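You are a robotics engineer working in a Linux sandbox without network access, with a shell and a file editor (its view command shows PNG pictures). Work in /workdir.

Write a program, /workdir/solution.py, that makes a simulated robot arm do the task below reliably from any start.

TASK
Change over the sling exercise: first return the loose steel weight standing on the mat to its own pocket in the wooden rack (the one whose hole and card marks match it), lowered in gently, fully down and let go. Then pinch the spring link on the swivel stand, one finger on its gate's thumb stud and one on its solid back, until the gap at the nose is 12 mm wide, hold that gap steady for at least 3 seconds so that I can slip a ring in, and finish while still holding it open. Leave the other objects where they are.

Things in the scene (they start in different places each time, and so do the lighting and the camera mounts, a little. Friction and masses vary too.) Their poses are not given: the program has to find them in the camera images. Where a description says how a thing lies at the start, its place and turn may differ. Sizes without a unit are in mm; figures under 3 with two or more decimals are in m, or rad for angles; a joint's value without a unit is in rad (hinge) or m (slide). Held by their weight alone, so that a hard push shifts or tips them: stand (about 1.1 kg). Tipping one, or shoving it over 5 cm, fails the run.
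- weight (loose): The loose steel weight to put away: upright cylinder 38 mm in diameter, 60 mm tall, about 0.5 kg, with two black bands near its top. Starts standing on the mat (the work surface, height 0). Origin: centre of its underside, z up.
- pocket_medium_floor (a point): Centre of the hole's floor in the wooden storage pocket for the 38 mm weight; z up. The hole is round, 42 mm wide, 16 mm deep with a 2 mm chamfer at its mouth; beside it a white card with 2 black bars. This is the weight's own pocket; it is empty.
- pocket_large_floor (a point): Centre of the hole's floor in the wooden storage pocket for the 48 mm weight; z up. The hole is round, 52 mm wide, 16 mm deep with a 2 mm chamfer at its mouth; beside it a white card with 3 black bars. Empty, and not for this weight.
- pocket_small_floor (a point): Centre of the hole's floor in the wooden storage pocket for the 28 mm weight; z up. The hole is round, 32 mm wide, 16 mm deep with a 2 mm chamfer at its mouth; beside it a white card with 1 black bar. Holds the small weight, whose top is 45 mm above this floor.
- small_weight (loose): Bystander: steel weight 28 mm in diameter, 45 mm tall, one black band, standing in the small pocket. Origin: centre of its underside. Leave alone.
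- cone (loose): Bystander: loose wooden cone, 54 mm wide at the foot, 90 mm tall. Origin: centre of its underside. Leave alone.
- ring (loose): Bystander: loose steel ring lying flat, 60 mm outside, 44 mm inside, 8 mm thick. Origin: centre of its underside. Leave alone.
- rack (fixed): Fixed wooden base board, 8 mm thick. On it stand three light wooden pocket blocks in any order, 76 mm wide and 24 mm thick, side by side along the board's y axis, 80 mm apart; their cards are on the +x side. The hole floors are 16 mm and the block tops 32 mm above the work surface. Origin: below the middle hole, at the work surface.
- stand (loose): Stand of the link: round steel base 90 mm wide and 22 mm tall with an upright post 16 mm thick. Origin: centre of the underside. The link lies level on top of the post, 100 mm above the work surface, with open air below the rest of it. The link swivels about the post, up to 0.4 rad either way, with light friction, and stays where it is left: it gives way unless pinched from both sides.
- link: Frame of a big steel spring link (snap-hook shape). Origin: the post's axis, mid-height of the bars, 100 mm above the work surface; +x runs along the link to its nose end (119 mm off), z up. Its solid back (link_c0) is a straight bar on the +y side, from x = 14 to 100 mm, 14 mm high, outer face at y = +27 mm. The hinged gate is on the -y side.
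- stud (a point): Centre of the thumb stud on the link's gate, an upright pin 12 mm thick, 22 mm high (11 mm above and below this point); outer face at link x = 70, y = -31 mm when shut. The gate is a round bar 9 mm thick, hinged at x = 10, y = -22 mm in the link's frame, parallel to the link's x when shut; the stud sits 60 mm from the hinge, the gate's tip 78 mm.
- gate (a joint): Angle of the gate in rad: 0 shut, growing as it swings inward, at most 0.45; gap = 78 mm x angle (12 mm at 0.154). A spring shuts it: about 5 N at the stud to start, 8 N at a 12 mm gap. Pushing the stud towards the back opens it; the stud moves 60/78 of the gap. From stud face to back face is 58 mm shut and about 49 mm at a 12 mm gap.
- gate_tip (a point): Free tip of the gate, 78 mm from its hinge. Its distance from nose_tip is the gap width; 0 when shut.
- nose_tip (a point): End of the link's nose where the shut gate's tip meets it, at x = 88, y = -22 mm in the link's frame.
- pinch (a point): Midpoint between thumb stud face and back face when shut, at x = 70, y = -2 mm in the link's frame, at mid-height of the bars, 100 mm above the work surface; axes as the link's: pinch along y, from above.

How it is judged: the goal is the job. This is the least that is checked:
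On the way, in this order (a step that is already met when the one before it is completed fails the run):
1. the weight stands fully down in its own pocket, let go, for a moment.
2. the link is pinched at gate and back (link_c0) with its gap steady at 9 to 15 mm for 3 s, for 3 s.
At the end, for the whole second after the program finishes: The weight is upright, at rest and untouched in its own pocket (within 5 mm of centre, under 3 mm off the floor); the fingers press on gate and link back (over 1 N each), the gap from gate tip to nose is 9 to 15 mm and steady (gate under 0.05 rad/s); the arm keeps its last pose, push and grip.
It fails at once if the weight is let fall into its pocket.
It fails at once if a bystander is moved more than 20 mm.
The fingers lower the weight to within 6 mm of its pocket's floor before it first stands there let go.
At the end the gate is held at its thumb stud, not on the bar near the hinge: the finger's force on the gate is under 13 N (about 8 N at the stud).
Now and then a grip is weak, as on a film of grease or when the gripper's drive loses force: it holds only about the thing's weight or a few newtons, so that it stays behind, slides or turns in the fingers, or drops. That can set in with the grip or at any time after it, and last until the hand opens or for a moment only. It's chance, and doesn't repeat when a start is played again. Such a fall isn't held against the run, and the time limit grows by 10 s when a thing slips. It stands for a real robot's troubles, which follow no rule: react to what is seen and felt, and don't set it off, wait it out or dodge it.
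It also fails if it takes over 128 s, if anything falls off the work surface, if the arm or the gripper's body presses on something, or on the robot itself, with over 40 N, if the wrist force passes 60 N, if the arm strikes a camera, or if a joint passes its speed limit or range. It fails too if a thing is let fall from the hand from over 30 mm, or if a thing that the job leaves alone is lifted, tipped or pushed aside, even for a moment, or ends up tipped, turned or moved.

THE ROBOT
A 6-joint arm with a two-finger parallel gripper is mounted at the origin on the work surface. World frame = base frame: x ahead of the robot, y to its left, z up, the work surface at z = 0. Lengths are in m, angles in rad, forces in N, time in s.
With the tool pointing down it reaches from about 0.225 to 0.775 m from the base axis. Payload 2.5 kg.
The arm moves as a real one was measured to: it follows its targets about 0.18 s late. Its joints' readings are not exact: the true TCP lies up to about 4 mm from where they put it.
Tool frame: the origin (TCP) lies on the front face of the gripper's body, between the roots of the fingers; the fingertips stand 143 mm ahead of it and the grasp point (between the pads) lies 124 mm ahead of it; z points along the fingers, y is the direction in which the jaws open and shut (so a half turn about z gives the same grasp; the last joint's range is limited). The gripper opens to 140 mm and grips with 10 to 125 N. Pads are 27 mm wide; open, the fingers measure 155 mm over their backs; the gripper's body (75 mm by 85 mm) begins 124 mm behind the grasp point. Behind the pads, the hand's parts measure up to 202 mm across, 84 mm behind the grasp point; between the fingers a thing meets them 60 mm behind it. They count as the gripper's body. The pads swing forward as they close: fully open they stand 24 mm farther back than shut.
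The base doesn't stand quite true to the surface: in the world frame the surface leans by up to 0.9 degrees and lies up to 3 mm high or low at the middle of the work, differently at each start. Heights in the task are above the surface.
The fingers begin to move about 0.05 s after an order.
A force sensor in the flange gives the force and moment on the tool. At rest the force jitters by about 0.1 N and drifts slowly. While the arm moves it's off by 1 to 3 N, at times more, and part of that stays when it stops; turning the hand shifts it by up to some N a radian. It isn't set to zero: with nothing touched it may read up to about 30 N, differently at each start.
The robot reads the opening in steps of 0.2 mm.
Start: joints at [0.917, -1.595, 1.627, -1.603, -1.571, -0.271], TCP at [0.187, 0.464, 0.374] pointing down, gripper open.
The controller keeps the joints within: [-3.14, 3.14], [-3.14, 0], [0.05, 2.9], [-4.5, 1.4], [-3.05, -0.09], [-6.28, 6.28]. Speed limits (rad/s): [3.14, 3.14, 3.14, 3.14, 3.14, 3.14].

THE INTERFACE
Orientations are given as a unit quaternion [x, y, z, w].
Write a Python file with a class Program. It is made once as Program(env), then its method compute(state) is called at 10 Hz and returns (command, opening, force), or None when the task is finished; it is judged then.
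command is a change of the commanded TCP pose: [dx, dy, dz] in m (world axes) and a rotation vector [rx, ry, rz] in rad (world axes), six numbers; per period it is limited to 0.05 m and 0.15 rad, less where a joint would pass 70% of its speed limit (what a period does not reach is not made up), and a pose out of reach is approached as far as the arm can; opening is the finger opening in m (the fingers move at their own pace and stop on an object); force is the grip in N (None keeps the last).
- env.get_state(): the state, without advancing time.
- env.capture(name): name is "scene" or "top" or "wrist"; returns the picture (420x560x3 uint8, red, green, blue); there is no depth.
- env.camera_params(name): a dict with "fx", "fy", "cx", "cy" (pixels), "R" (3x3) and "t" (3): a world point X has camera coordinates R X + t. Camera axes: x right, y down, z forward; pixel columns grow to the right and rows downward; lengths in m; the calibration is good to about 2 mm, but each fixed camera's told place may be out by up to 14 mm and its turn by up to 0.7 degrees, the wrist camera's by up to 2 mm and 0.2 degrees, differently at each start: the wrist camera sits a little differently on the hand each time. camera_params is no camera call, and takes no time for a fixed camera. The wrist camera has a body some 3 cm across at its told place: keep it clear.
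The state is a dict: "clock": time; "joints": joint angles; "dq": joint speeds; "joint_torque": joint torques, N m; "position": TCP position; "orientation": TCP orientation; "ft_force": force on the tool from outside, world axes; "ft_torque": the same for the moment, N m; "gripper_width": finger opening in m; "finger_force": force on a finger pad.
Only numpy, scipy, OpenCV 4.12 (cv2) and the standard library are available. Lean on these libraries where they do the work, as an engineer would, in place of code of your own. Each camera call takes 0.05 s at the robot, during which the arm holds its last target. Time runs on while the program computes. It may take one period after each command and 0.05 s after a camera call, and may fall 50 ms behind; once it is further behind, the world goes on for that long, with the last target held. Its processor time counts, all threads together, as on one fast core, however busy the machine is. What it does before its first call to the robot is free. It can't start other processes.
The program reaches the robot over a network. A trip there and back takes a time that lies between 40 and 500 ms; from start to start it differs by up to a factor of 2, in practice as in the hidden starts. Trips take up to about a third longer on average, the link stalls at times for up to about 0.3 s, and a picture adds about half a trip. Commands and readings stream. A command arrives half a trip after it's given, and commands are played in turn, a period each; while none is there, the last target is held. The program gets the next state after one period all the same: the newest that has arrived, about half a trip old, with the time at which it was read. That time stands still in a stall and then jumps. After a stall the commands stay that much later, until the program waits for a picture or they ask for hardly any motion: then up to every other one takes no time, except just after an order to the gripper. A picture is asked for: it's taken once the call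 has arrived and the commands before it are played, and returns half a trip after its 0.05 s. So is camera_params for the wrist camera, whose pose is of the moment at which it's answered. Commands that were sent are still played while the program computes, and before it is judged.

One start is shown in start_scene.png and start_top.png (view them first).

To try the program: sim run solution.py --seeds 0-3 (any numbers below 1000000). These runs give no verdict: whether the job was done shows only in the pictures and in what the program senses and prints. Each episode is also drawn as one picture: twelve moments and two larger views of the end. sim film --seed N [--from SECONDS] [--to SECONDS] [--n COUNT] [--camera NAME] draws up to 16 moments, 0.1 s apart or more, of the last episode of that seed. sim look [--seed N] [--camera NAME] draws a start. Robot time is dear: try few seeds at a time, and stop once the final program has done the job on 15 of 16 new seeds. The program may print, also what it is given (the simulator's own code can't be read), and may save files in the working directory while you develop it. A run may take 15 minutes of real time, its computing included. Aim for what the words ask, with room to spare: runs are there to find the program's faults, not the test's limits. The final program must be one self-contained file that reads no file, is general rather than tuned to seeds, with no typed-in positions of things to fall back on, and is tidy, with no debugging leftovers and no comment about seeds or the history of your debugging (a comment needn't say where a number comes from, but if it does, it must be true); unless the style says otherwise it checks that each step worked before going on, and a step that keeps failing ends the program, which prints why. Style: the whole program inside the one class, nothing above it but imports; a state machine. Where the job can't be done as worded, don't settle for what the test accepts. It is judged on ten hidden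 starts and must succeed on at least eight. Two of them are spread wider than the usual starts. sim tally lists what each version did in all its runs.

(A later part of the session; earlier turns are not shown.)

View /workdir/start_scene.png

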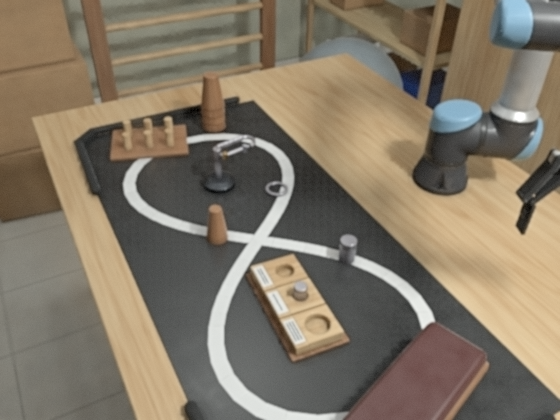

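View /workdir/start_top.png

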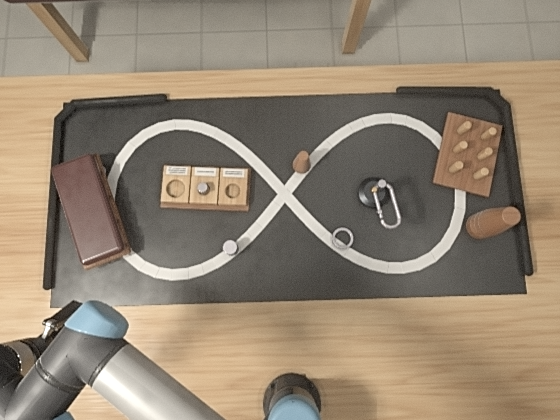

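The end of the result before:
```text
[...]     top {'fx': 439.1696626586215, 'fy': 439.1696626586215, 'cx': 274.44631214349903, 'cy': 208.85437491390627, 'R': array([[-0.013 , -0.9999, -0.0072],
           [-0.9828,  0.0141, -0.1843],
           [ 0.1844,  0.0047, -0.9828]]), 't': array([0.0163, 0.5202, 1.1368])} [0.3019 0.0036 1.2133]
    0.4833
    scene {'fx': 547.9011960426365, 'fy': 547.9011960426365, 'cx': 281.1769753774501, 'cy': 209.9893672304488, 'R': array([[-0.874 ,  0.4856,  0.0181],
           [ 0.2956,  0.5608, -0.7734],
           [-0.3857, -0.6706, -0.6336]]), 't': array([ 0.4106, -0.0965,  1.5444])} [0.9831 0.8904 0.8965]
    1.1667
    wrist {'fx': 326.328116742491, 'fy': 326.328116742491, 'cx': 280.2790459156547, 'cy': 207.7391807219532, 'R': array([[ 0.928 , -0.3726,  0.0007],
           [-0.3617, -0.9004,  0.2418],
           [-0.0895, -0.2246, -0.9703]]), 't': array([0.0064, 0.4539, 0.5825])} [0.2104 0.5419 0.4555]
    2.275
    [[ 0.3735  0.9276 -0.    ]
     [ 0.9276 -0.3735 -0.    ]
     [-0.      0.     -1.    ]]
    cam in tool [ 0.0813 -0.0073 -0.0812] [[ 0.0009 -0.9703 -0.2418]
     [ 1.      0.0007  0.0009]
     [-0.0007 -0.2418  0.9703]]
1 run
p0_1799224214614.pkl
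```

```bash
cd /workdir; cat > probe1.py <<'E'
import numpy as np, cv2, pickle, time
from scipy.spatial.transform import Rotation as Rot
np.set_printoptions(precision=4,suppress=True,linewidth=200)
class Program:
    def __init__(s,env):
        s.env=env; s.st=env.get_state(); s.p=s.st['position'].copy(); s.R=Rot.from_quat(s.st['orientation']); s.w=.14; s.D=[]; s.g=s.run()
    def cap(s,n):
        im=s.env.capture(n); p=s.env.camera_params(n); s.D.append((n,im,p,s.env.get_state()))
        if n=='wrist':
            st=s.env.get_state();R=Rot.from_quat(st['orientation']).as_matrix();Rc=np.array(p['R']); C=-Rc.T@np.array(p['t'])
            print(round(st['clock'],2),'cam',R.T@(C-st['position']),Rot.from_matrix(R.T@Rc.T).as_rotvec(),'err',st['position']-s.p,st['ft_force'])
    def move(s,p,yaw):
        R=Rot.from_euler('z',yaw)*Rot.from_euler('x',np.pi)
        dp=np.array(p)-s.p; dr=(R*s.R.inv()).as_rotvec()
        n=int(max(np.linalg.norm(dp)/.025,np.linalg.norm(dr)/.07,6))+1
        u=np.diff((1-np.cos(np.linspace(0,np.pi,n+1)))/2)
        for k in u: yield np.r_[dp*k,dr*k],s.w,None
        s.p=np.array(p); s.R=R
        for k in range(7): yield np.zeros(6),s.w,None
    def run(s):
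        s.cap('top'); s.cap('scene')
        for p in [(.47,.17,.30),(.38,.05,.28),(.42,-.26,.33)]:
            yield from s.move(p,0); s.cap('wrist')
        pickle.dump(s.D,open(f'/workdir/d/p1_{int(time.time()*1000)}.pkl','wb'))
    def compute(s,st):
        s.st=st
        return next(s.g,None)
E
sim run probe1.py --seeds 0-3; ls d
python3 -c "
import pickle,glob,cv2,numpy as np
rows=[]
for f in sorted(glob.glob('d/p1_*')):
    D=pickle.load(open(f,'rb')); rows.append(np.hstack([d[1] for d in D[2:]]))
cv2.imwrite('m.png',np.vstack(rows)[...,::-1])"
```

View /workdir/m.png

```text
seed 0: ran (11.99 s)
  peaks (forces smoothed over 0.04 s; joint_speed as a share of its limit): {'wrist_N': 1.51, 'joint_speed': 0.26}
  printed:
    4.72 cam [ 0.0813 -0.0073 -0.0812] [-0.1923 -0.191   1.5614] err [-0.  0. -0.] [ 9.5813 -1.1889 -9.4837]
    7.35 cam [ 0.0813 -0.0073 -0.0812] [-0.1923 -0.191   1.5614] err [-0.  0. -0.] [10.8309 -0.7312 -8.6987]
    10.49 cam [ 0.0813 -0.0073 -0.0812] [-0.1923 -0.191   1.5614] err [-0.  0. -0.] [ 9.9307 -2.0823 -9.4362]
seed 1: ran (11.87 s)
  peaks (forces smoothed over 0.04 s; joint_speed as a share of its limit): {'wrist_N': 1.44, 'joint_speed': 0.26}
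  printed:
    4.74 cam [ 0.0813 -0.0073 -0.0812] [-0.1923 -0.1911  1.5614] err [0. 0. 0.] [-5.7252 -4.6337 -3.2169]
    7.25 cam [ 0.0813 -0.0073 -0.0812] [-0.1923 -0.1911  1.5614] err [-0.  0. -0.] [-6.7452 -4.8425 -2.2983]
    10.38 cam [ 0.0813 -0.0073 -0.0812] [-0.1923 -0.1911  1.5614] err [ 0. -0.  0.] [-5.9833 -4.7756 -2.1461]
seed 2: ran (10.77 s)
  peaks (forces smoothed over 0.04 s; joint_speed as a share of its limit): {'wrist_N': 2.02, 'joint_speed': 0.26}
  printed:
    4.1 cam [ 0.0813 -0.0073 -0.0812] [-0.1923 -0.191   1.5614] err [-0.  0. -0.] [-1.8577 -3.6774 -7.1504]
    6.38 cam [ 0.0813 -0.0073 -0.0812] [-0.1923 -0.1911  1.5614] err [0. 0. 0.] [-2.4054 -2.984  -6.8895]
    9.32 cam [ 0.0813 -0.0073 -0.0812] [-0.1923 -0.1911  1.5614] err [-0. -0.  0.] [-1.5454 -3.5511 -8.0585]
seed 3: ran (12.97 s)
  peaks (forces smoothed over 0.04 s; joint_speed as a share of its limit): {'wrist_N': 1.45, 'joint_speed': 0.26}
  printed:
    5.31 cam [ 0.0813 -0.0073 -0.0812] [-0.1923 -0.1911  1.5614] err [ 0. -0.  0.] [ 2.3435 -1.374   0.3021]
    8.02 cam [ 0.0813 -0.0073 -0.0812] [-0.1923 -0.1911  1.5614] err [ 0. -0. -0.] [ 2.5936 -2.0248  0.2428]
    11.4 cam [ 0.0813 -0.0073 -0.0812] [-0.1923 -0.1911  1.5614] err [-0. -0.  0.] [ 2.9185 -1.5892 -0.1599]
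seed 0 drawn, picture: /workdir/pics/film_5_0.png
seed 1 drawn, picture: /workdir/pics/film_5_1.png
seed 2 drawn, picture: /workdir/pics/film_5_2.png
seed 3 drawn, picture: /workdir/pics/film_5_3.png
4 run
p0_1799224214614.pkl
p1_1799224268525.pkl
p1_1799224269411.pkl
p1_1799224269494.pkl
p1_1799224269650.pkl
```

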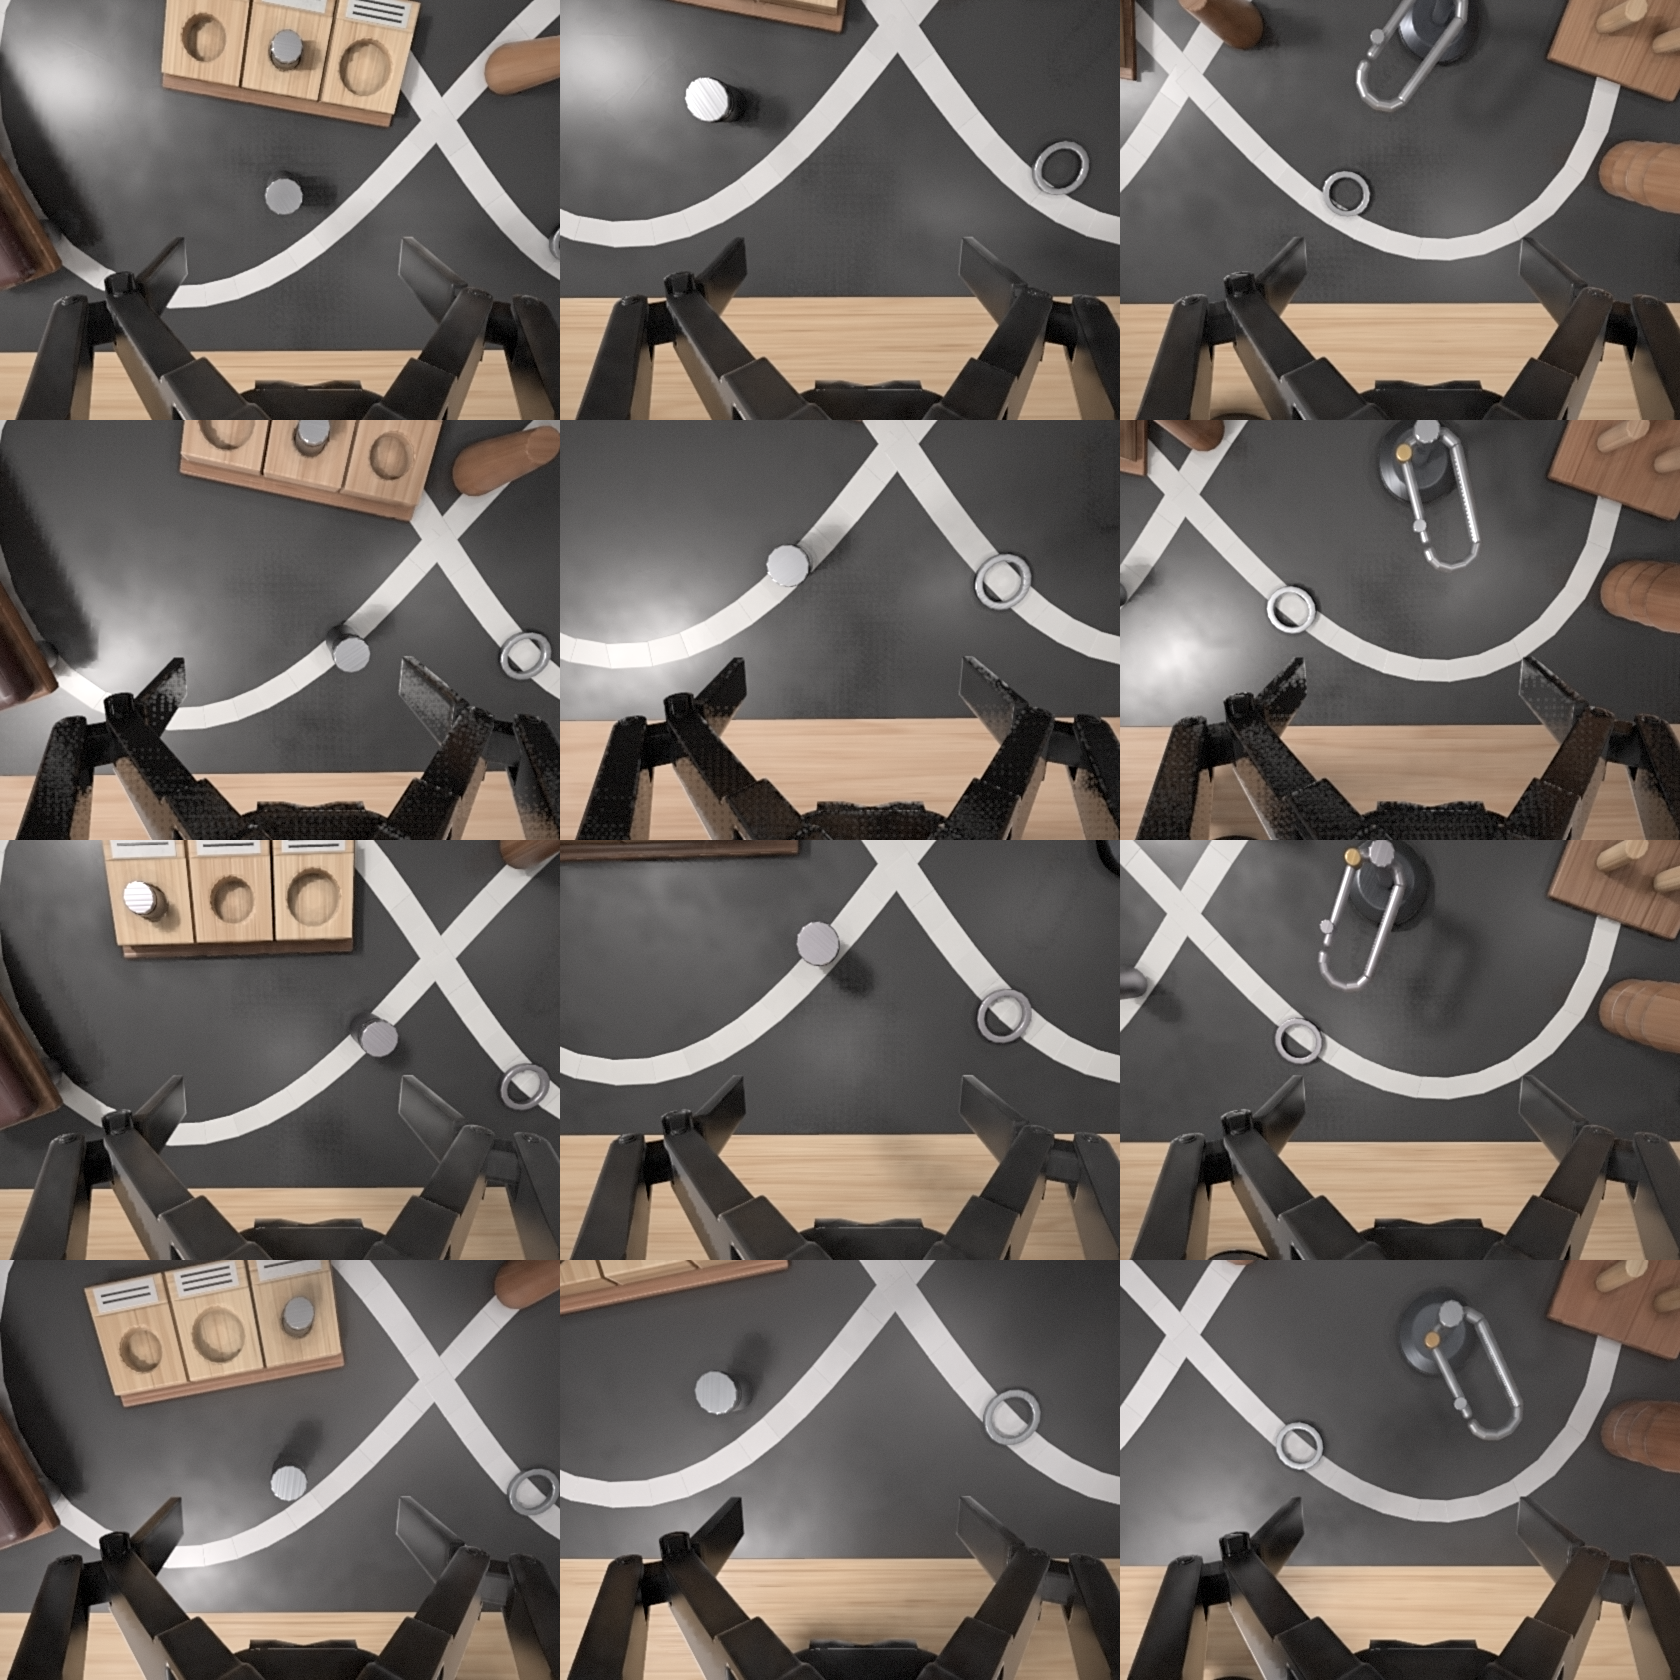

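```bash
cd /workdir; cat > lib.py <<'E'
import pickle,glob,cv2,numpy as np
np.set_printoptions(precision=4,suppress=True,linewidth=200)
def proj(p,X):
    c=X@np.array(p['R']).T+p['t']; return np.stack([p['fx']*c[...,0]/c[...,2]+p['cx'],p['fy']*c[...,1]/c[...,2]+p['cy']],-1)
def rect(im,p,x0,x1,y0,y1,z,r):
    X,Y=np.meshgrid(np.arange(x1,x0,-r),np.arange(y1,y0,-r),indexing='ij')
    u=proj(p,np.stack([X,Y,0*X+z],-1)).astype(np.float32)
    return cv2.remap(im,u,None,cv2.INTER_CUBIC)
E
python3 -c "
from lib import *
r=[];r2=[];r3=[]
for f in sorted(glob.glob('d/p1_*')):
    D=pickle.load(open(f,'rb'))
    r.append(rect(D[4][1],D[4][2],.40,.66,-.36,-.16,.1,.0005)[:520,:400])
    r2.append(rect(D[0][1],D[0][2],.25,.8,-.4,.4,.06,.001)[:550,:800])
cv2.imwrite('m.png',np.hstack(r)[...,::-1])
cv2.imwrite('m2.png',np.vstack([np.hstack(r2[:2]),np.hstack(r2[2:])])[...,::-1])
"
```

View /workdir/m.png

View /workdir/m2.png

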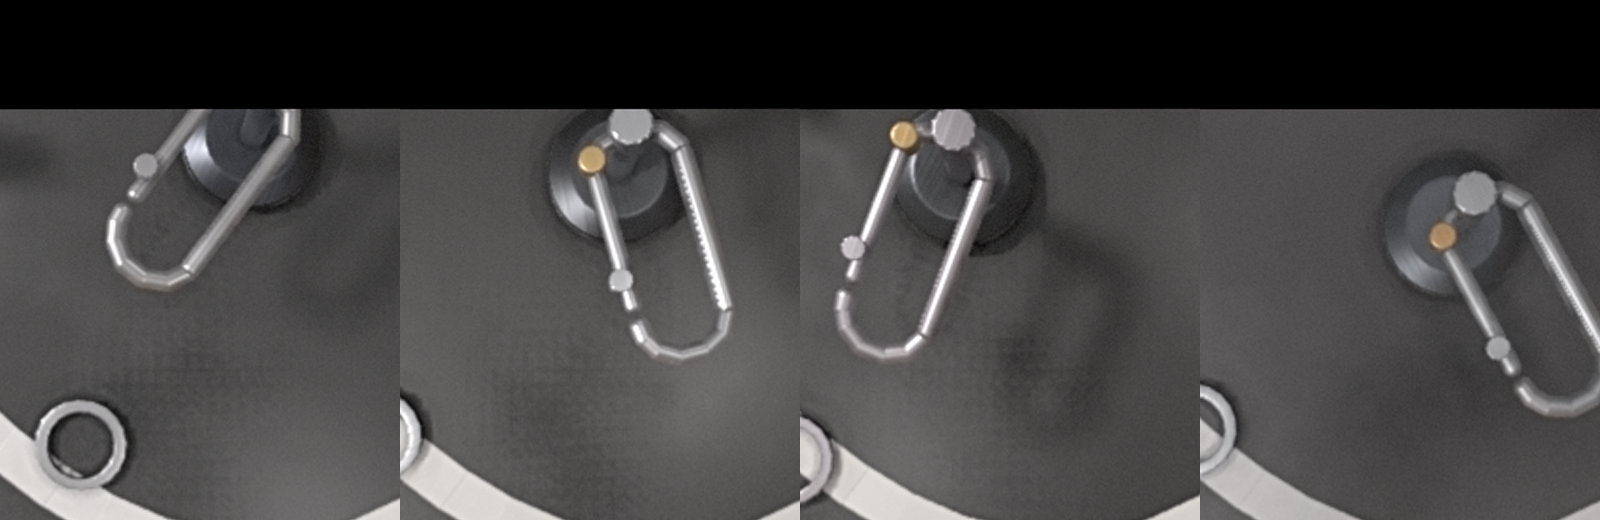

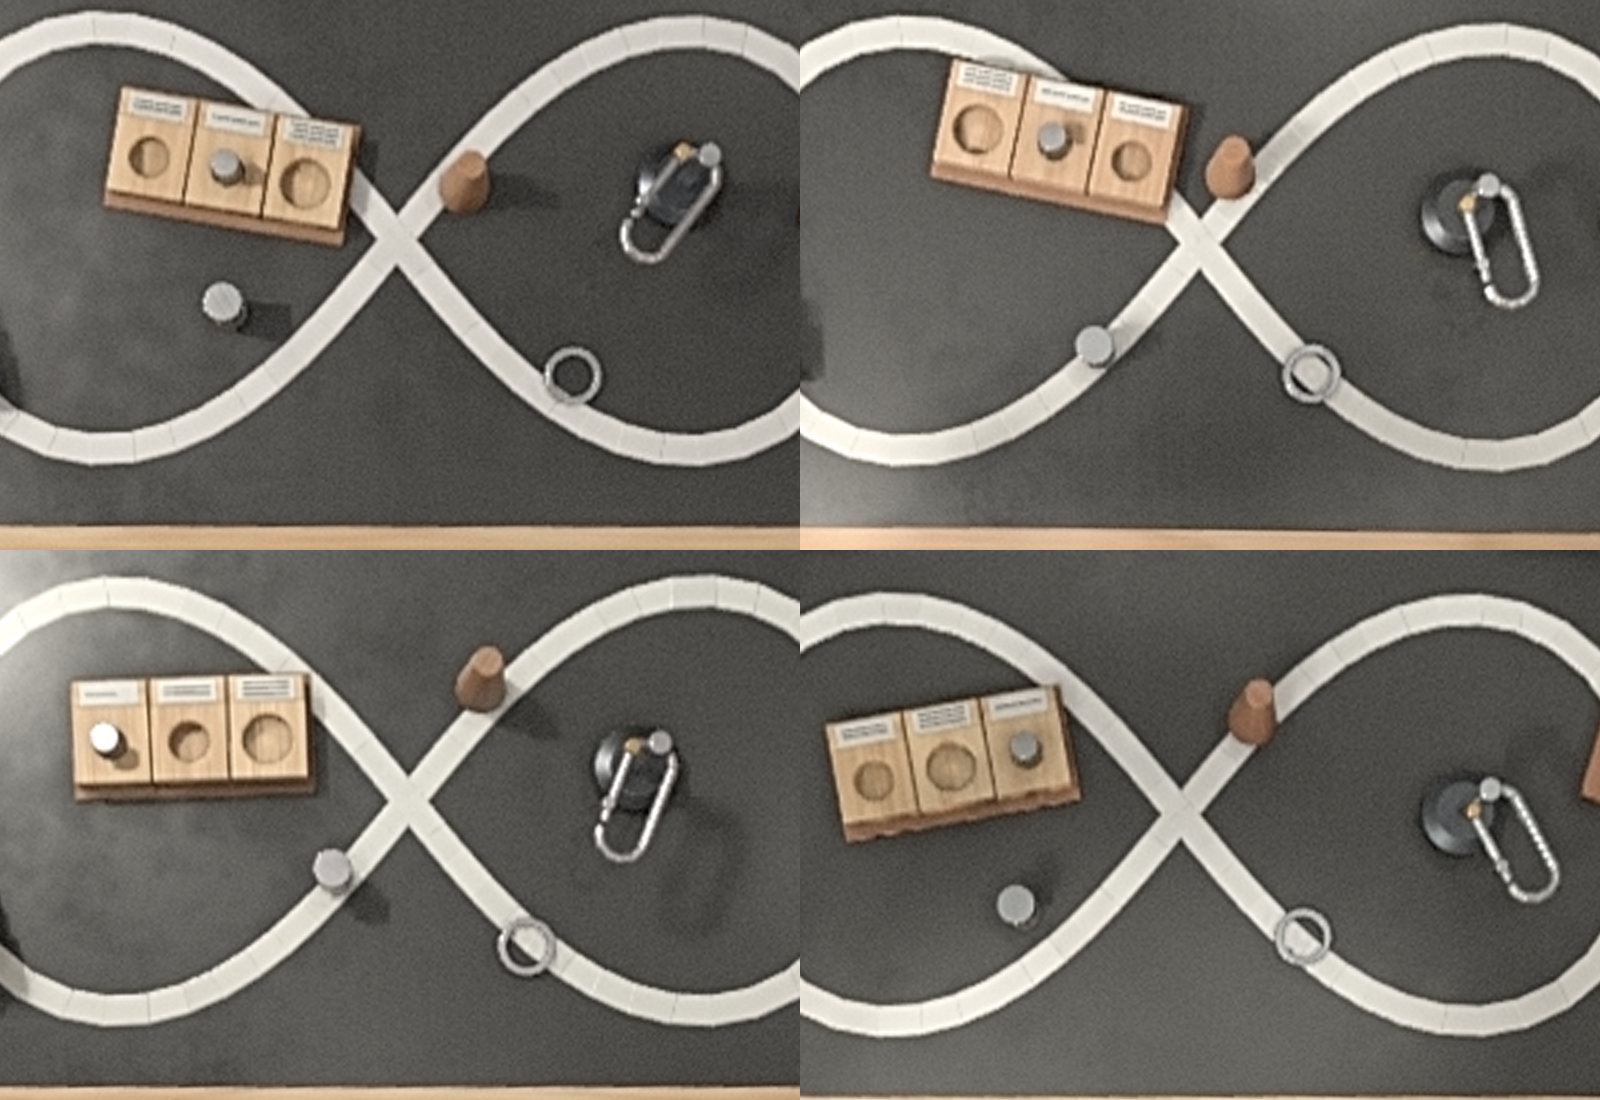

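```bash
cd /workdir; for s in $(seq 12 35); do sim look --seed $s --camera top >/dev/null; done
cat > c.py <<'E'
from lib import *
import time
def plan(v,c,yaw,hx,hy,z,res):
    a,b=np.meshgrid(np.arange(-round(hx/res),round(hx/res)+1)*res,np.arange(-round(hy/res),round(hy/res)+1)*res)
    X=np.stack([c[0]+np.cos(yaw)*a-np.sin(yaw)*b,c[1]+np.sin(yaw)*a+np.cos(yaw)*b,0*a+z],-1)
    return cv2.remap(v[0].astype(np.float32),proj(v[1],X).astype(np.float32),None,cv2.INTER_LINEAR,borderMode=cv2.BORDER_REPLICATE),X
def sweep(F,X,T,yaws):
    n=T.shape[0]//2; Fp=cv2.copyMakeBorder(F,n,n,n,n,cv2.BORDER_REPLICATE); best=np.full(F.shape,-1.);arg=best*0
    for y in yaws:
        t=cv2.warpAffine(T,cv2.getRotationMatrix2D((n,n),-np.degrees(y),1),T.shape)
        m=cv2.matchTemplate(Fp,t,cv2.TM_CCOEFF_NORMED); arg[m>best]=y; best=np.maximum(best,m)
    i=np.unravel_index(best.argmax(),best.shape); b=best[i]; best[np.linalg.norm(X-X[i],axis=2)<.08]=0
    return X[i],arg[i],b,best.max()
def grid(h,res):
    g=np.arange(-round(h/res),round(h/res)+1)*res; return np.meshgrid(g,g)
def rack(v):
    res=.004;I,X=plan(v,(.5,0),0,.3,.6,.032,res)
    F=np.clip((I[...,0]-I[...,2])/(I[...,0]+I[...,2]+20),.05,.18)
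    a,b=grid(.14,res); T=((abs(b)<.12)&(a>-.05)&(a<.04)).astype(np.float32)+.4*((abs(b)<.12)&(a>=.04)&(a<.066))
    return sweep(F,X,T.astype(np.float32),np.arange(0,6.28,.087))
def link(v):
    res=.0025;I,X=plan(v,(.5,0),0,.3,.6,.1,res)
    G=np.log(I.min(2)+20);F=np.minimum(cv2.morphologyEx(G,cv2.MORPH_TOPHAT,cv2.getStructuringElement(cv2.MORPH_ELLIPSE,(7,7))),.6)
    T=np.zeros((65,65),np.float32)
    P=np.array([(0,0),(14,22),(100,22),(111,14),(115,0),(110,-14),(98,-22),(10,-22)])
    cv2.polylines(T,[np.int32(((P-(55,0))/2.5+32)*16)],False,1,3,cv2.LINE_8,4)
    cv2.circle(T,(10,32),4,1,-1)
    return sweep(F,X,cv2.GaussianBlur(T,(0,0),.8),np.arange(0,6.28,.087))
def weight(v):
    res=.002;I,X=plan(v,(.5,0),0,.3,.6,.06,res)
    G=cv2.GaussianBlur(np.log(I.mean(2)+20),(0,0),.8)
    g=cv2.Sobel(G,-1,1,0)/8+1j*cv2.Sobel(G,-1,0,1)/8
    u=g*g/(abs(g)**2+.02**2)
    a,b=grid(.026,res); r=np.hypot(a,b); k=np.exp(-((r-.019)/.0015)**2/2);k/=k.sum();th=2*np.arctan2(b,a)
    S=cv2.filter2D(u.real.astype(np.float32),-1,k*np.cos(th))+cv2.filter2D(u.imag.astype(np.float32),-1,k*np.sin(th))
    d=(r<.014)/np.sum(r<.014)
    sat=cv2.filter2D((I[...,0]-I[...,2])/(I[...,0]+I[...,2]+20),-1,d)
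    m=cv2.filter2D(G,-1,d); sd=np.sqrt(np.maximum(cv2.filter2D(G*G,-1,d)-m*m,0))
    S=S*(sat<.08)*(m>np.log(110))-np.maximum(sd-.06,0)*2
    i=np.unravel_index(S.argmax(),S.shape); b=S[i]; S[np.linalg.norm(X-X[i],axis=2)<.03]=0
    return X[i],np.exp(m[i])-20,b,S.max()
if __name__=='__main__':
    V=[]
    for f in sorted(glob.glob('d/p1_*')):
        D=pickle.load(open(f,'rb')); V.append(D[0][1:3]); print([(d[2]['fx'],d[2]['cx'],d[2]['cy']) for d in D[:3]])
    for i in list(range(1,13))+list(range(15,39)): V.append((cv2.imread(f'pics/look_{i}.png')[...,::-1],V[1][1]))
    for v in V:
        t=time.time();print(*['%s %.2f %.2f/%.2f |'%(r[0][:2].round(2),*r[1:]) for r in (rack(v),link(v),weight(v))],round(time.time()-t,2))
E
python3 c.py
```

```text
[(439.1696626586215, 274.44631214349903, 208.85437491390627), (547.9011960426365, 281.1769753774501, 209.9893672304488), (326.328116742491, 280.2790459156547, 207.7391807219532)]
[(439.1696626586215, 274.44631214349903, 208.85437491390627), (547.9011960426365, 281.1769753774501, 209.9893672304488), (326.328116742491, 280.2790459156547, 207.7391807219532)]
[(439.1696626586215, 274.44631214349903, 208.85437491390627), (547.9011960426365, 281.1769753774501, 209.9893672304488), (326.328116742491, 280.2790459156547, 207.7391807219532)]
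[(439.1696626586215, 274.44631214349903, 208.85437491390627), (547.9011960426365, 281.1769753774501, 209.9893672304488), (326.328116742491, 280.2790459156547, 207.7391807219532)]
[0.62 0.17] 6.09 0.86/0.64 | [ 0.58 -0.26] 2.44 0.78/0.52 | [0.5  0.18] 178.85 0.96/0.42 | 0.4
[0.65 0.14] 6.09 0.86/0.71 | [ 0.55 -0.29] 3.39 0.85/0.43 | [0.46 0.11] 183.47 0.64/0.56 | 0.36
[0.61 0.2 ] 0.09 0.88/0.65 | [ 0.54 -0.23] 2.78 0.81/0.43 | [0.48 0.07] 185.58 0.73/0.50 | 0.35
[0.58 0.25] 0.17 0.87/0.67 | [ 0.5 -0.3] 3.65 0.83/0.43 | [0.45 0.19] 160.67 0.94/0.57 | 0.35
[0.65 0.14] 6.09 0.86/0.71 | [ 0.55 -0.29] 3.39 0.84/0.43 | [0.46 0.11] 183.53 0.65/0.56 | 0.35
[0.59 0.22] 0.17 0.88/0.66 | [ 0.52 -0.32] 3.65 0.83/0.43 | [0.46 0.16] 160.76 0.94/0.57 | 0.34
[0.62 0.16] 6.09 0.89/0.67 | [ 0.57 -0.26] 2.44 0.81/0.51 | [0.5  0.17] 179.52 0.96/0.37 | 0.34
[0.64 0.18] 6.26 0.90/0.65 | [ 0.56 -0.25] 2.70 0.79/0.43 | [0.51 0.05] 187.13 0.71/0.48 | 0.35
[0.58 0.14] 6.00 0.88/0.73 | [ 0.43 -0.3 ] 2.70 0.77/0.49 | [ 0.44 -0.14] 97.84 0.95/0.62 | 0.35
[0.62 0.21] 6.18 0.89/0.66 | [ 0.54 -0.31] 3.22 0.81/0.48 | [0.42 0.15] 170.80 0.63/0.54 | 0.35
[0.63 0.17] 6.18 0.86/0.65 | [ 0.53 -0.3 ] 2.70 0.80/0.46 | [ 0.48 -0.04] 161.99 0.55/0.43 | 0.34
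[0.56 0.2 ] 6.18 0.90/0.70 | [ 0.45 -0.27] 3.13 0.77/0.45 | [ 0.5  -0.03] 195.13 0.71/0.57 | 0.35
[0.6  0.26] 0.09 0.84/0.68 | [ 0.48 -0.26] 3.13 0.79/0.47 | [0.5  0.01] 185.84 0.82/0.41 | 0.34
[0.64 0.15] 0.17 0.87/0.68 | [ 0.57 -0.3 ] 3.31 0.82/0.50 | [0.49 0.14] 200.48 0.98/0.39 | 0.35
[0.65 0.16] 6.09 0.86/0.67 | [ 0.51 -0.28] 3.04 0.80/0.43 | [0.43 0.19] 160.50 0.74/0.44 | 0.35
[0.6  0.15] 6.09 0.87/0.73 | [ 0.52 -0.27] 2.70 0.71/0.47 | [0.43 0.05] 186.95 0.63/0.43 | 0.36
[0.62 0.24] 6.09 0.86/0.70 | [ 0.56 -0.24] 2.87 0.82/0.47 | [0.43 0.22] 195.01 0.97/0.71 | 0.36
[0.61 0.18] 6.18 0.90/0.73 | [ 0.48 -0.28] 2.52 0.79/0.53 | [0.47 0.04] 191.65 0.62/0.40 | 0.34
[0.66 0.24] 0.09 0.88/0.65 | [ 0.52 -0.18] 2.87 0.76/0.38 | [0.45 0.09] 168.51 0.71/0.46 | 0.36
[0.57 0.22] 6.09 0.87/0.61 | [ 0.45 -0.27] 3.31 0.74/0.50 | [ 0.48 -0.14] 110.71 0.94/0.93 | 0.35
[0.59 0.19] 6.26 0.88/0.71 | [ 0.5  -0.26] 3.39 0.65/0.51 | [ 0.44 -0.17] 95.49 0.92/0.74 | 0.35
[0.6 0.1] 6.18 0.88/0.63 | [ 0.5  -0.36] 0.00 0.83/0.51 | [0.61 0.18] 136.39 0.55/0.55 | 0.35
[0.64 0.15] 6.09 0.89/0.72 | [ 0.52 -0.35] 3.22 0.79/0.44 | [ 0.49 -0.37] 93.87 0.62/0.57 | 0.36
[0.62 0.22] 6.09 0.88/0.68 | [ 0.52 -0.28] 3.04 0.75/0.49 | [0.44 0.15] 156.84 0.88/0.62 | 0.35
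[0.62 0.22] 6.26 0.86/0.63 | [ 0.54 -0.26] 3.31 0.79/0.52 | [0.51 0.05] 185.23 0.66/0.58 | 0.34
[0.62 0.16] 6.09 0.89/0.68 | [ 0.51 -0.29] 2.87 0.81/0.48 | [0.5  0.11] 207.83 0.97/0.47 | 0.34
[0.61 0.14] 0.09 0.89/0.68 | [ 0.55 -0.31] 3.22 0.82/0.53 | [0.47 0.09] 216.13 0.92/0.44 | 0.34
[0.62 0.25] 6.09 0.87/0.66 | [ 0.48 -0.22] 3.39 0.75/0.45 | [0.53 0.08] 205.90 0.97/0.55 | 0.34
[0.56 0.2 ] 6.26 0.89/0.63 | [ 0.48 -0.23] 3.04 0.79/0.43 | [0.42 0.15] 220.23 0.87/0.40 | 0.35
[0.58 0.11] 6.26 0.89/0.66 | [ 0.52 -0.3 ] 2.87 0.74/0.50 | [0.47 0.1 ] 180.63 0.73/0.62 | 0.35
[0.58 0.18] 0.09 0.86/0.70 | [ 0.5  -0.26] 2.78 0.77/0.50 | [0.42 0.2 ] 189.30 0.93/0.64 | 0.37
[0.67 0.19] 6.18 0.89/0.67 | [ 0.56 -0.3 ] 3.31 0.82/0.46 | [ 0.47 -0.03] 189.20 0.96/0.66 | 0.35
[0.58 0.16] 6.09 0.87/0.66 | [ 0.48 -0.39] 3.83 0.78/0.50 | [0.44 0.05] 190.17 0.65/0.60 | 0.34
[0.62 0.13] 6.18 0.87/0.64 | [ 0.56 -0.32] 2.78 0.83/0.45 | [0.5  0.01] 190.05 0.64/0.43 | 0.34
[0.54 0.23] 0.09 0.85/0.64 | [ 0.44 -0.18] 5.92 0.76/0.47 | [0.46 0.01] 200.46 0.96/0.57 | 0.34
[0.57 0.15] 0.09 0.88/0.69 | [ 0.53 -0.35] 3.65 0.80/0.44 | [0.38 0.15] 179.67 0.63/0.36 | 0.34
[0.58 0.2 ] 6.18 0.86/0.63 | [ 0.54 -0.27] 2.70 0.79/0.52 | [ 0.53 -0.08] 183.78 0.80/0.42 | 0.34
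[0.64 0.19] 6.18 0.85/0.65 | [ 0.52 -0.33] 3.57 0.80/0.50 | [0.45 0.08] 165.42 0.72/0.56 | 0.34
[0.54 0.24] 6.26 0.86/0.68 | [ 0.46 -0.28] 2.87 0.72/0.40 | [ 0.41 -0.13] 188.88 0.70/0.63 | 0.34
[0.54 0.18] 0.17 0.86/0.70 | [ 0.45 -0.23] 2.61 0.70/0.46 | [0.48 0.01] 182.24 0.66/0.64 | 0.35
```

```bash
cd /workdir; python3 - <<'E'
import re
s=open('c.py').read()
s=s.replace("""    S=cv2.filter2D(u.real.astype(np.float32),-1,k*np.cos(th))+cv2.filter2D(u.imag.astype(np.float32),-1,k*np.sin(th))
""","""    def rim(R):
        k=np.exp(-((r-R)/.0015)**2/2);k/=k.sum()
        return cv2.filter2D(u.real.astype(np.float32),-1,k*np.cos(th))+cv2.filter2D(u.imag.astype(np.float32),-1,k*np.sin(th))
    S=rim(.019)-np.maximum(cv2.dilate(rim(.029),np.ones((3,3)))-.3,0)
""").replace("grid(.026,res)","grid(.034,res)").replace("np.log(110)","np.log(120)")
s=s[:s.index("    for v in V:")]+"""    out=[]
    for v in V:
        im=np.ascontiguousarray(v[0]);R=(rack(v),link(v),weight(v))
        for r in R: cv2.circle(im,tuple(np.int32(proj(v[1],r[0]))),3,(255,0,0),-1)
        r=R[1];cv2.line(im,tuple(np.int32(proj(v[1],r[0]))),tuple(np.int32(proj(v[1],r[0]+.08*np.array([np.cos(r[1]),np.sin(r[1]),0])))),(0,255,0))
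        im=im[110:290,130:450].copy();cv2.putText(im,'%.2f/%.2f %d'%(R[2][2],R[2][3],R[2][1]),(5,170),0,.5,(255,255,0));out.append(im)
    cv2.imwrite('m.png',np.vstack([np.hstack(out[i:i+5]) for i in range(0,40,5)])[...,::-1])
"""
open('c.py','w').write(s)
E
python3 c.py >/dev/null
```

View /workdir/m.png

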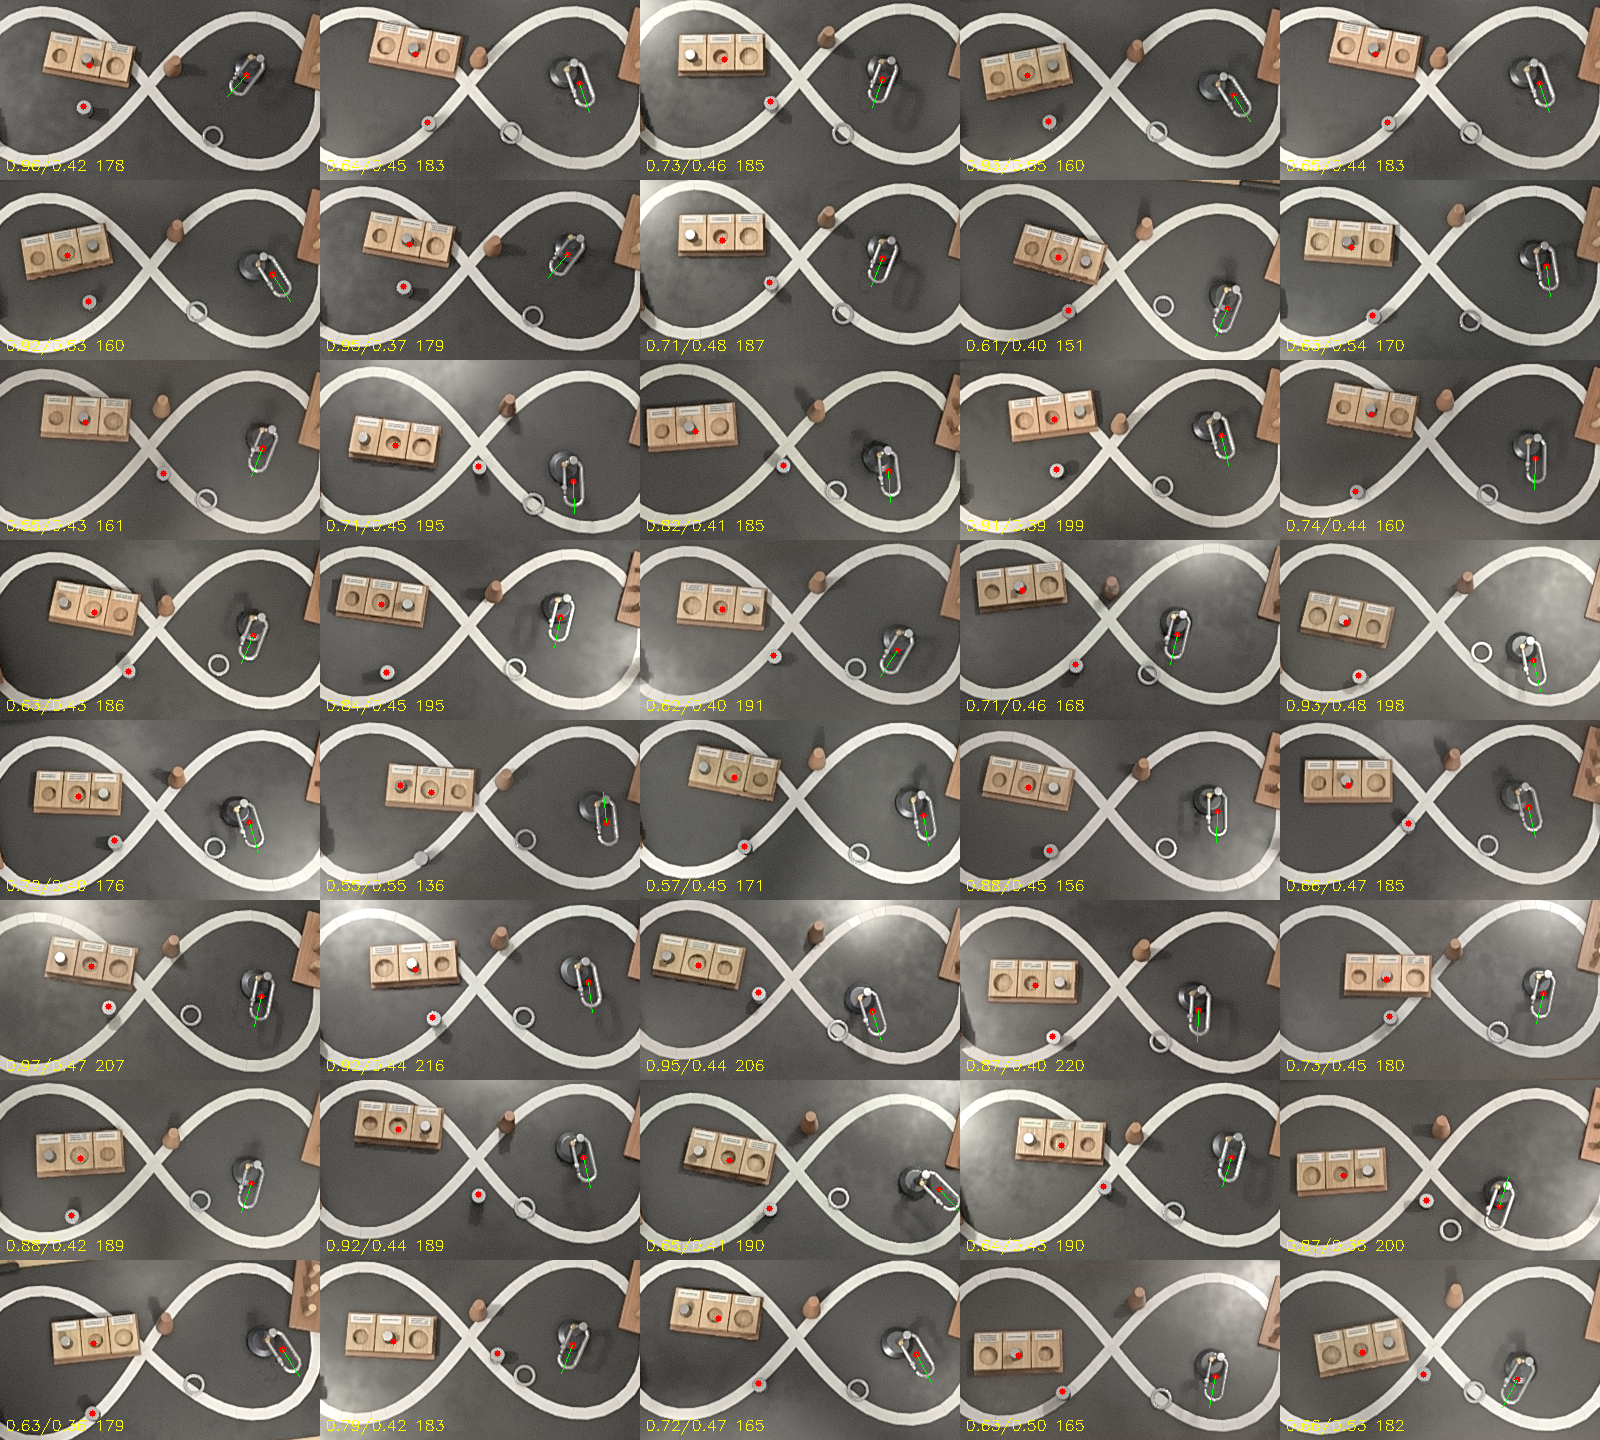

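```bash
cd /workdir; python3 - <<'E'
c=open('c.py').read(); c=c[c.index('def plan'):c.index("if __name__")]
l=open('lib.py').read()
p=open('probe1.py').read()
a=p.index("        for p in [(.47"); b=p.index("        pickle.dump")
p=p[:a]+"""        v=s.D[0][1:3]; r,k,w=rack(v),link(v),weight(v); print(r,k,w)
        ky=(k[1]+np.pi/2)%np.pi-np.pi/2
        for c,y,z in [(r[0],r[1],.26),(w[0],r[1],.26),(k[0],ky,.28)]:
            y=(y+np.pi)%(2*np.pi)-np.pi
            for o in (-.081,0):
                yield from s.move([c[0]+o*np.cos(y),c[1]+o*np.sin(y),z],y); s.cap('wrist')
"""+p[b:].replace('p1_','p2_')
open('probe2.py','w').write(l+c+p)
E
sim run probe2.py --seeds 4-7 | grep -v cam
python3 -c "
from lib import *
rows=[]
for f in sorted(glob.glob('d/p2_*')):
    D=pickle.load(open(f,'rb')); rows.append(np.hstack([D[i][1] for i in (2,3,7)]))
cv2.imwrite('m.png',np.vstack(rows)[...,::-1])"
```

View /workdir/m.png

```text
seed 4: ran (22.11 s, 0.42 s of it while the program computed)
  peaks (forces smoothed over 0.04 s; joint_speed as a share of its limit): {'wrist_N': 1.26, 'joint_speed': 0.28}
  printed:
    (array([0.56 , 0.164, 0.032]), np.float64(6.09), np.float64(0.8660772442817688), np.float64(0.6688116192817688)) (array([ 0.4525, -0.2925,  0.1   ]), np.float64(2.784), np.float64(0.7652970552444458), np.float64(0.4999471604824066)) (array([0.412, 0.12 , 0.06 ]), np.float32(151.22282), np.float32(0.60160685), np.float32(0.37464857))
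seed 5: ran (18.83 s, 0.42 s of it while the program computed)
  peaks (forces smoothed over 0.04 s; joint_speed as a share of its limit): {'wrist_N': 1.09, 'joint_speed': 0.3}
  printed:
    (array([0.604, 0.212, 0.032]), np.float64(6.177), np.float64(0.8850829601287842), np.float64(0.6591342091560364)) (array([ 0.5225, -0.305 ,  0.1   ]), np.float64(3.219), np.float64(0.8204396963119507), np.float64(0.4729691743850708)) (array([0.406, 0.152, 0.06 ]), np.float32(170.38298), np.float32(0.61211914), np.float32(0.52443737))
seed 6: ran (18.66 s, 0.44 s of it while the program computed)
  peaks (forces smoothed over 0.04 s; joint_speed as a share of its limit): {'wrist_N': 1.41, 'joint_speed': 0.25}
  printed:
    (array([0.62 , 0.172, 0.032]), np.float64(6.263999999999999), np.float64(0.8569368720054626), np.float64(0.6605535745620728)) (array([ 0.54  , -0.3025,  0.1   ]), np.float64(2.6969999999999996), np.float64(0.797701358795166), np.float64(0.46441271901130676)) (array([ 0.476, -0.046,  0.06 ]), np.float32(162.15947), np.float32(0.5540446), np.float32(0.4207687))
seed 7: ran (19.82 s, 0.42 s of it while the program computed)
  peaks (forces smoothed over 0.04 s; joint_speed as a share of its limit): {'wrist_N': 1.35, 'joint_speed': 0.31}
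  printed:
    (array([0.544, 0.228, 0.032]), np.float64(6.177), np.float64(0.8911344408988953), np.float64(0.654658317565918)) (array([ 0.45 , -0.245,  0.1  ]), np.float64(3.1319999999999997), np.float64(0.7882446050643921), np.float64(0.42731085419654846)) (array([ 0.488, -0.004,  0.06 ]), np.float32(194.90494), np.float32(0.73109025), np.float32(0.44196802))
seed 4 drawn, picture: /workdir/pics/film_9_4.png
seed 5 drawn, picture: /workdir/pics/film_9_5.png
seed 6 drawn, picture: /workdir/pics/film_9_6.png
seed 7 drawn, picture: /workdir/pics/film_9_7.png
4 run
```

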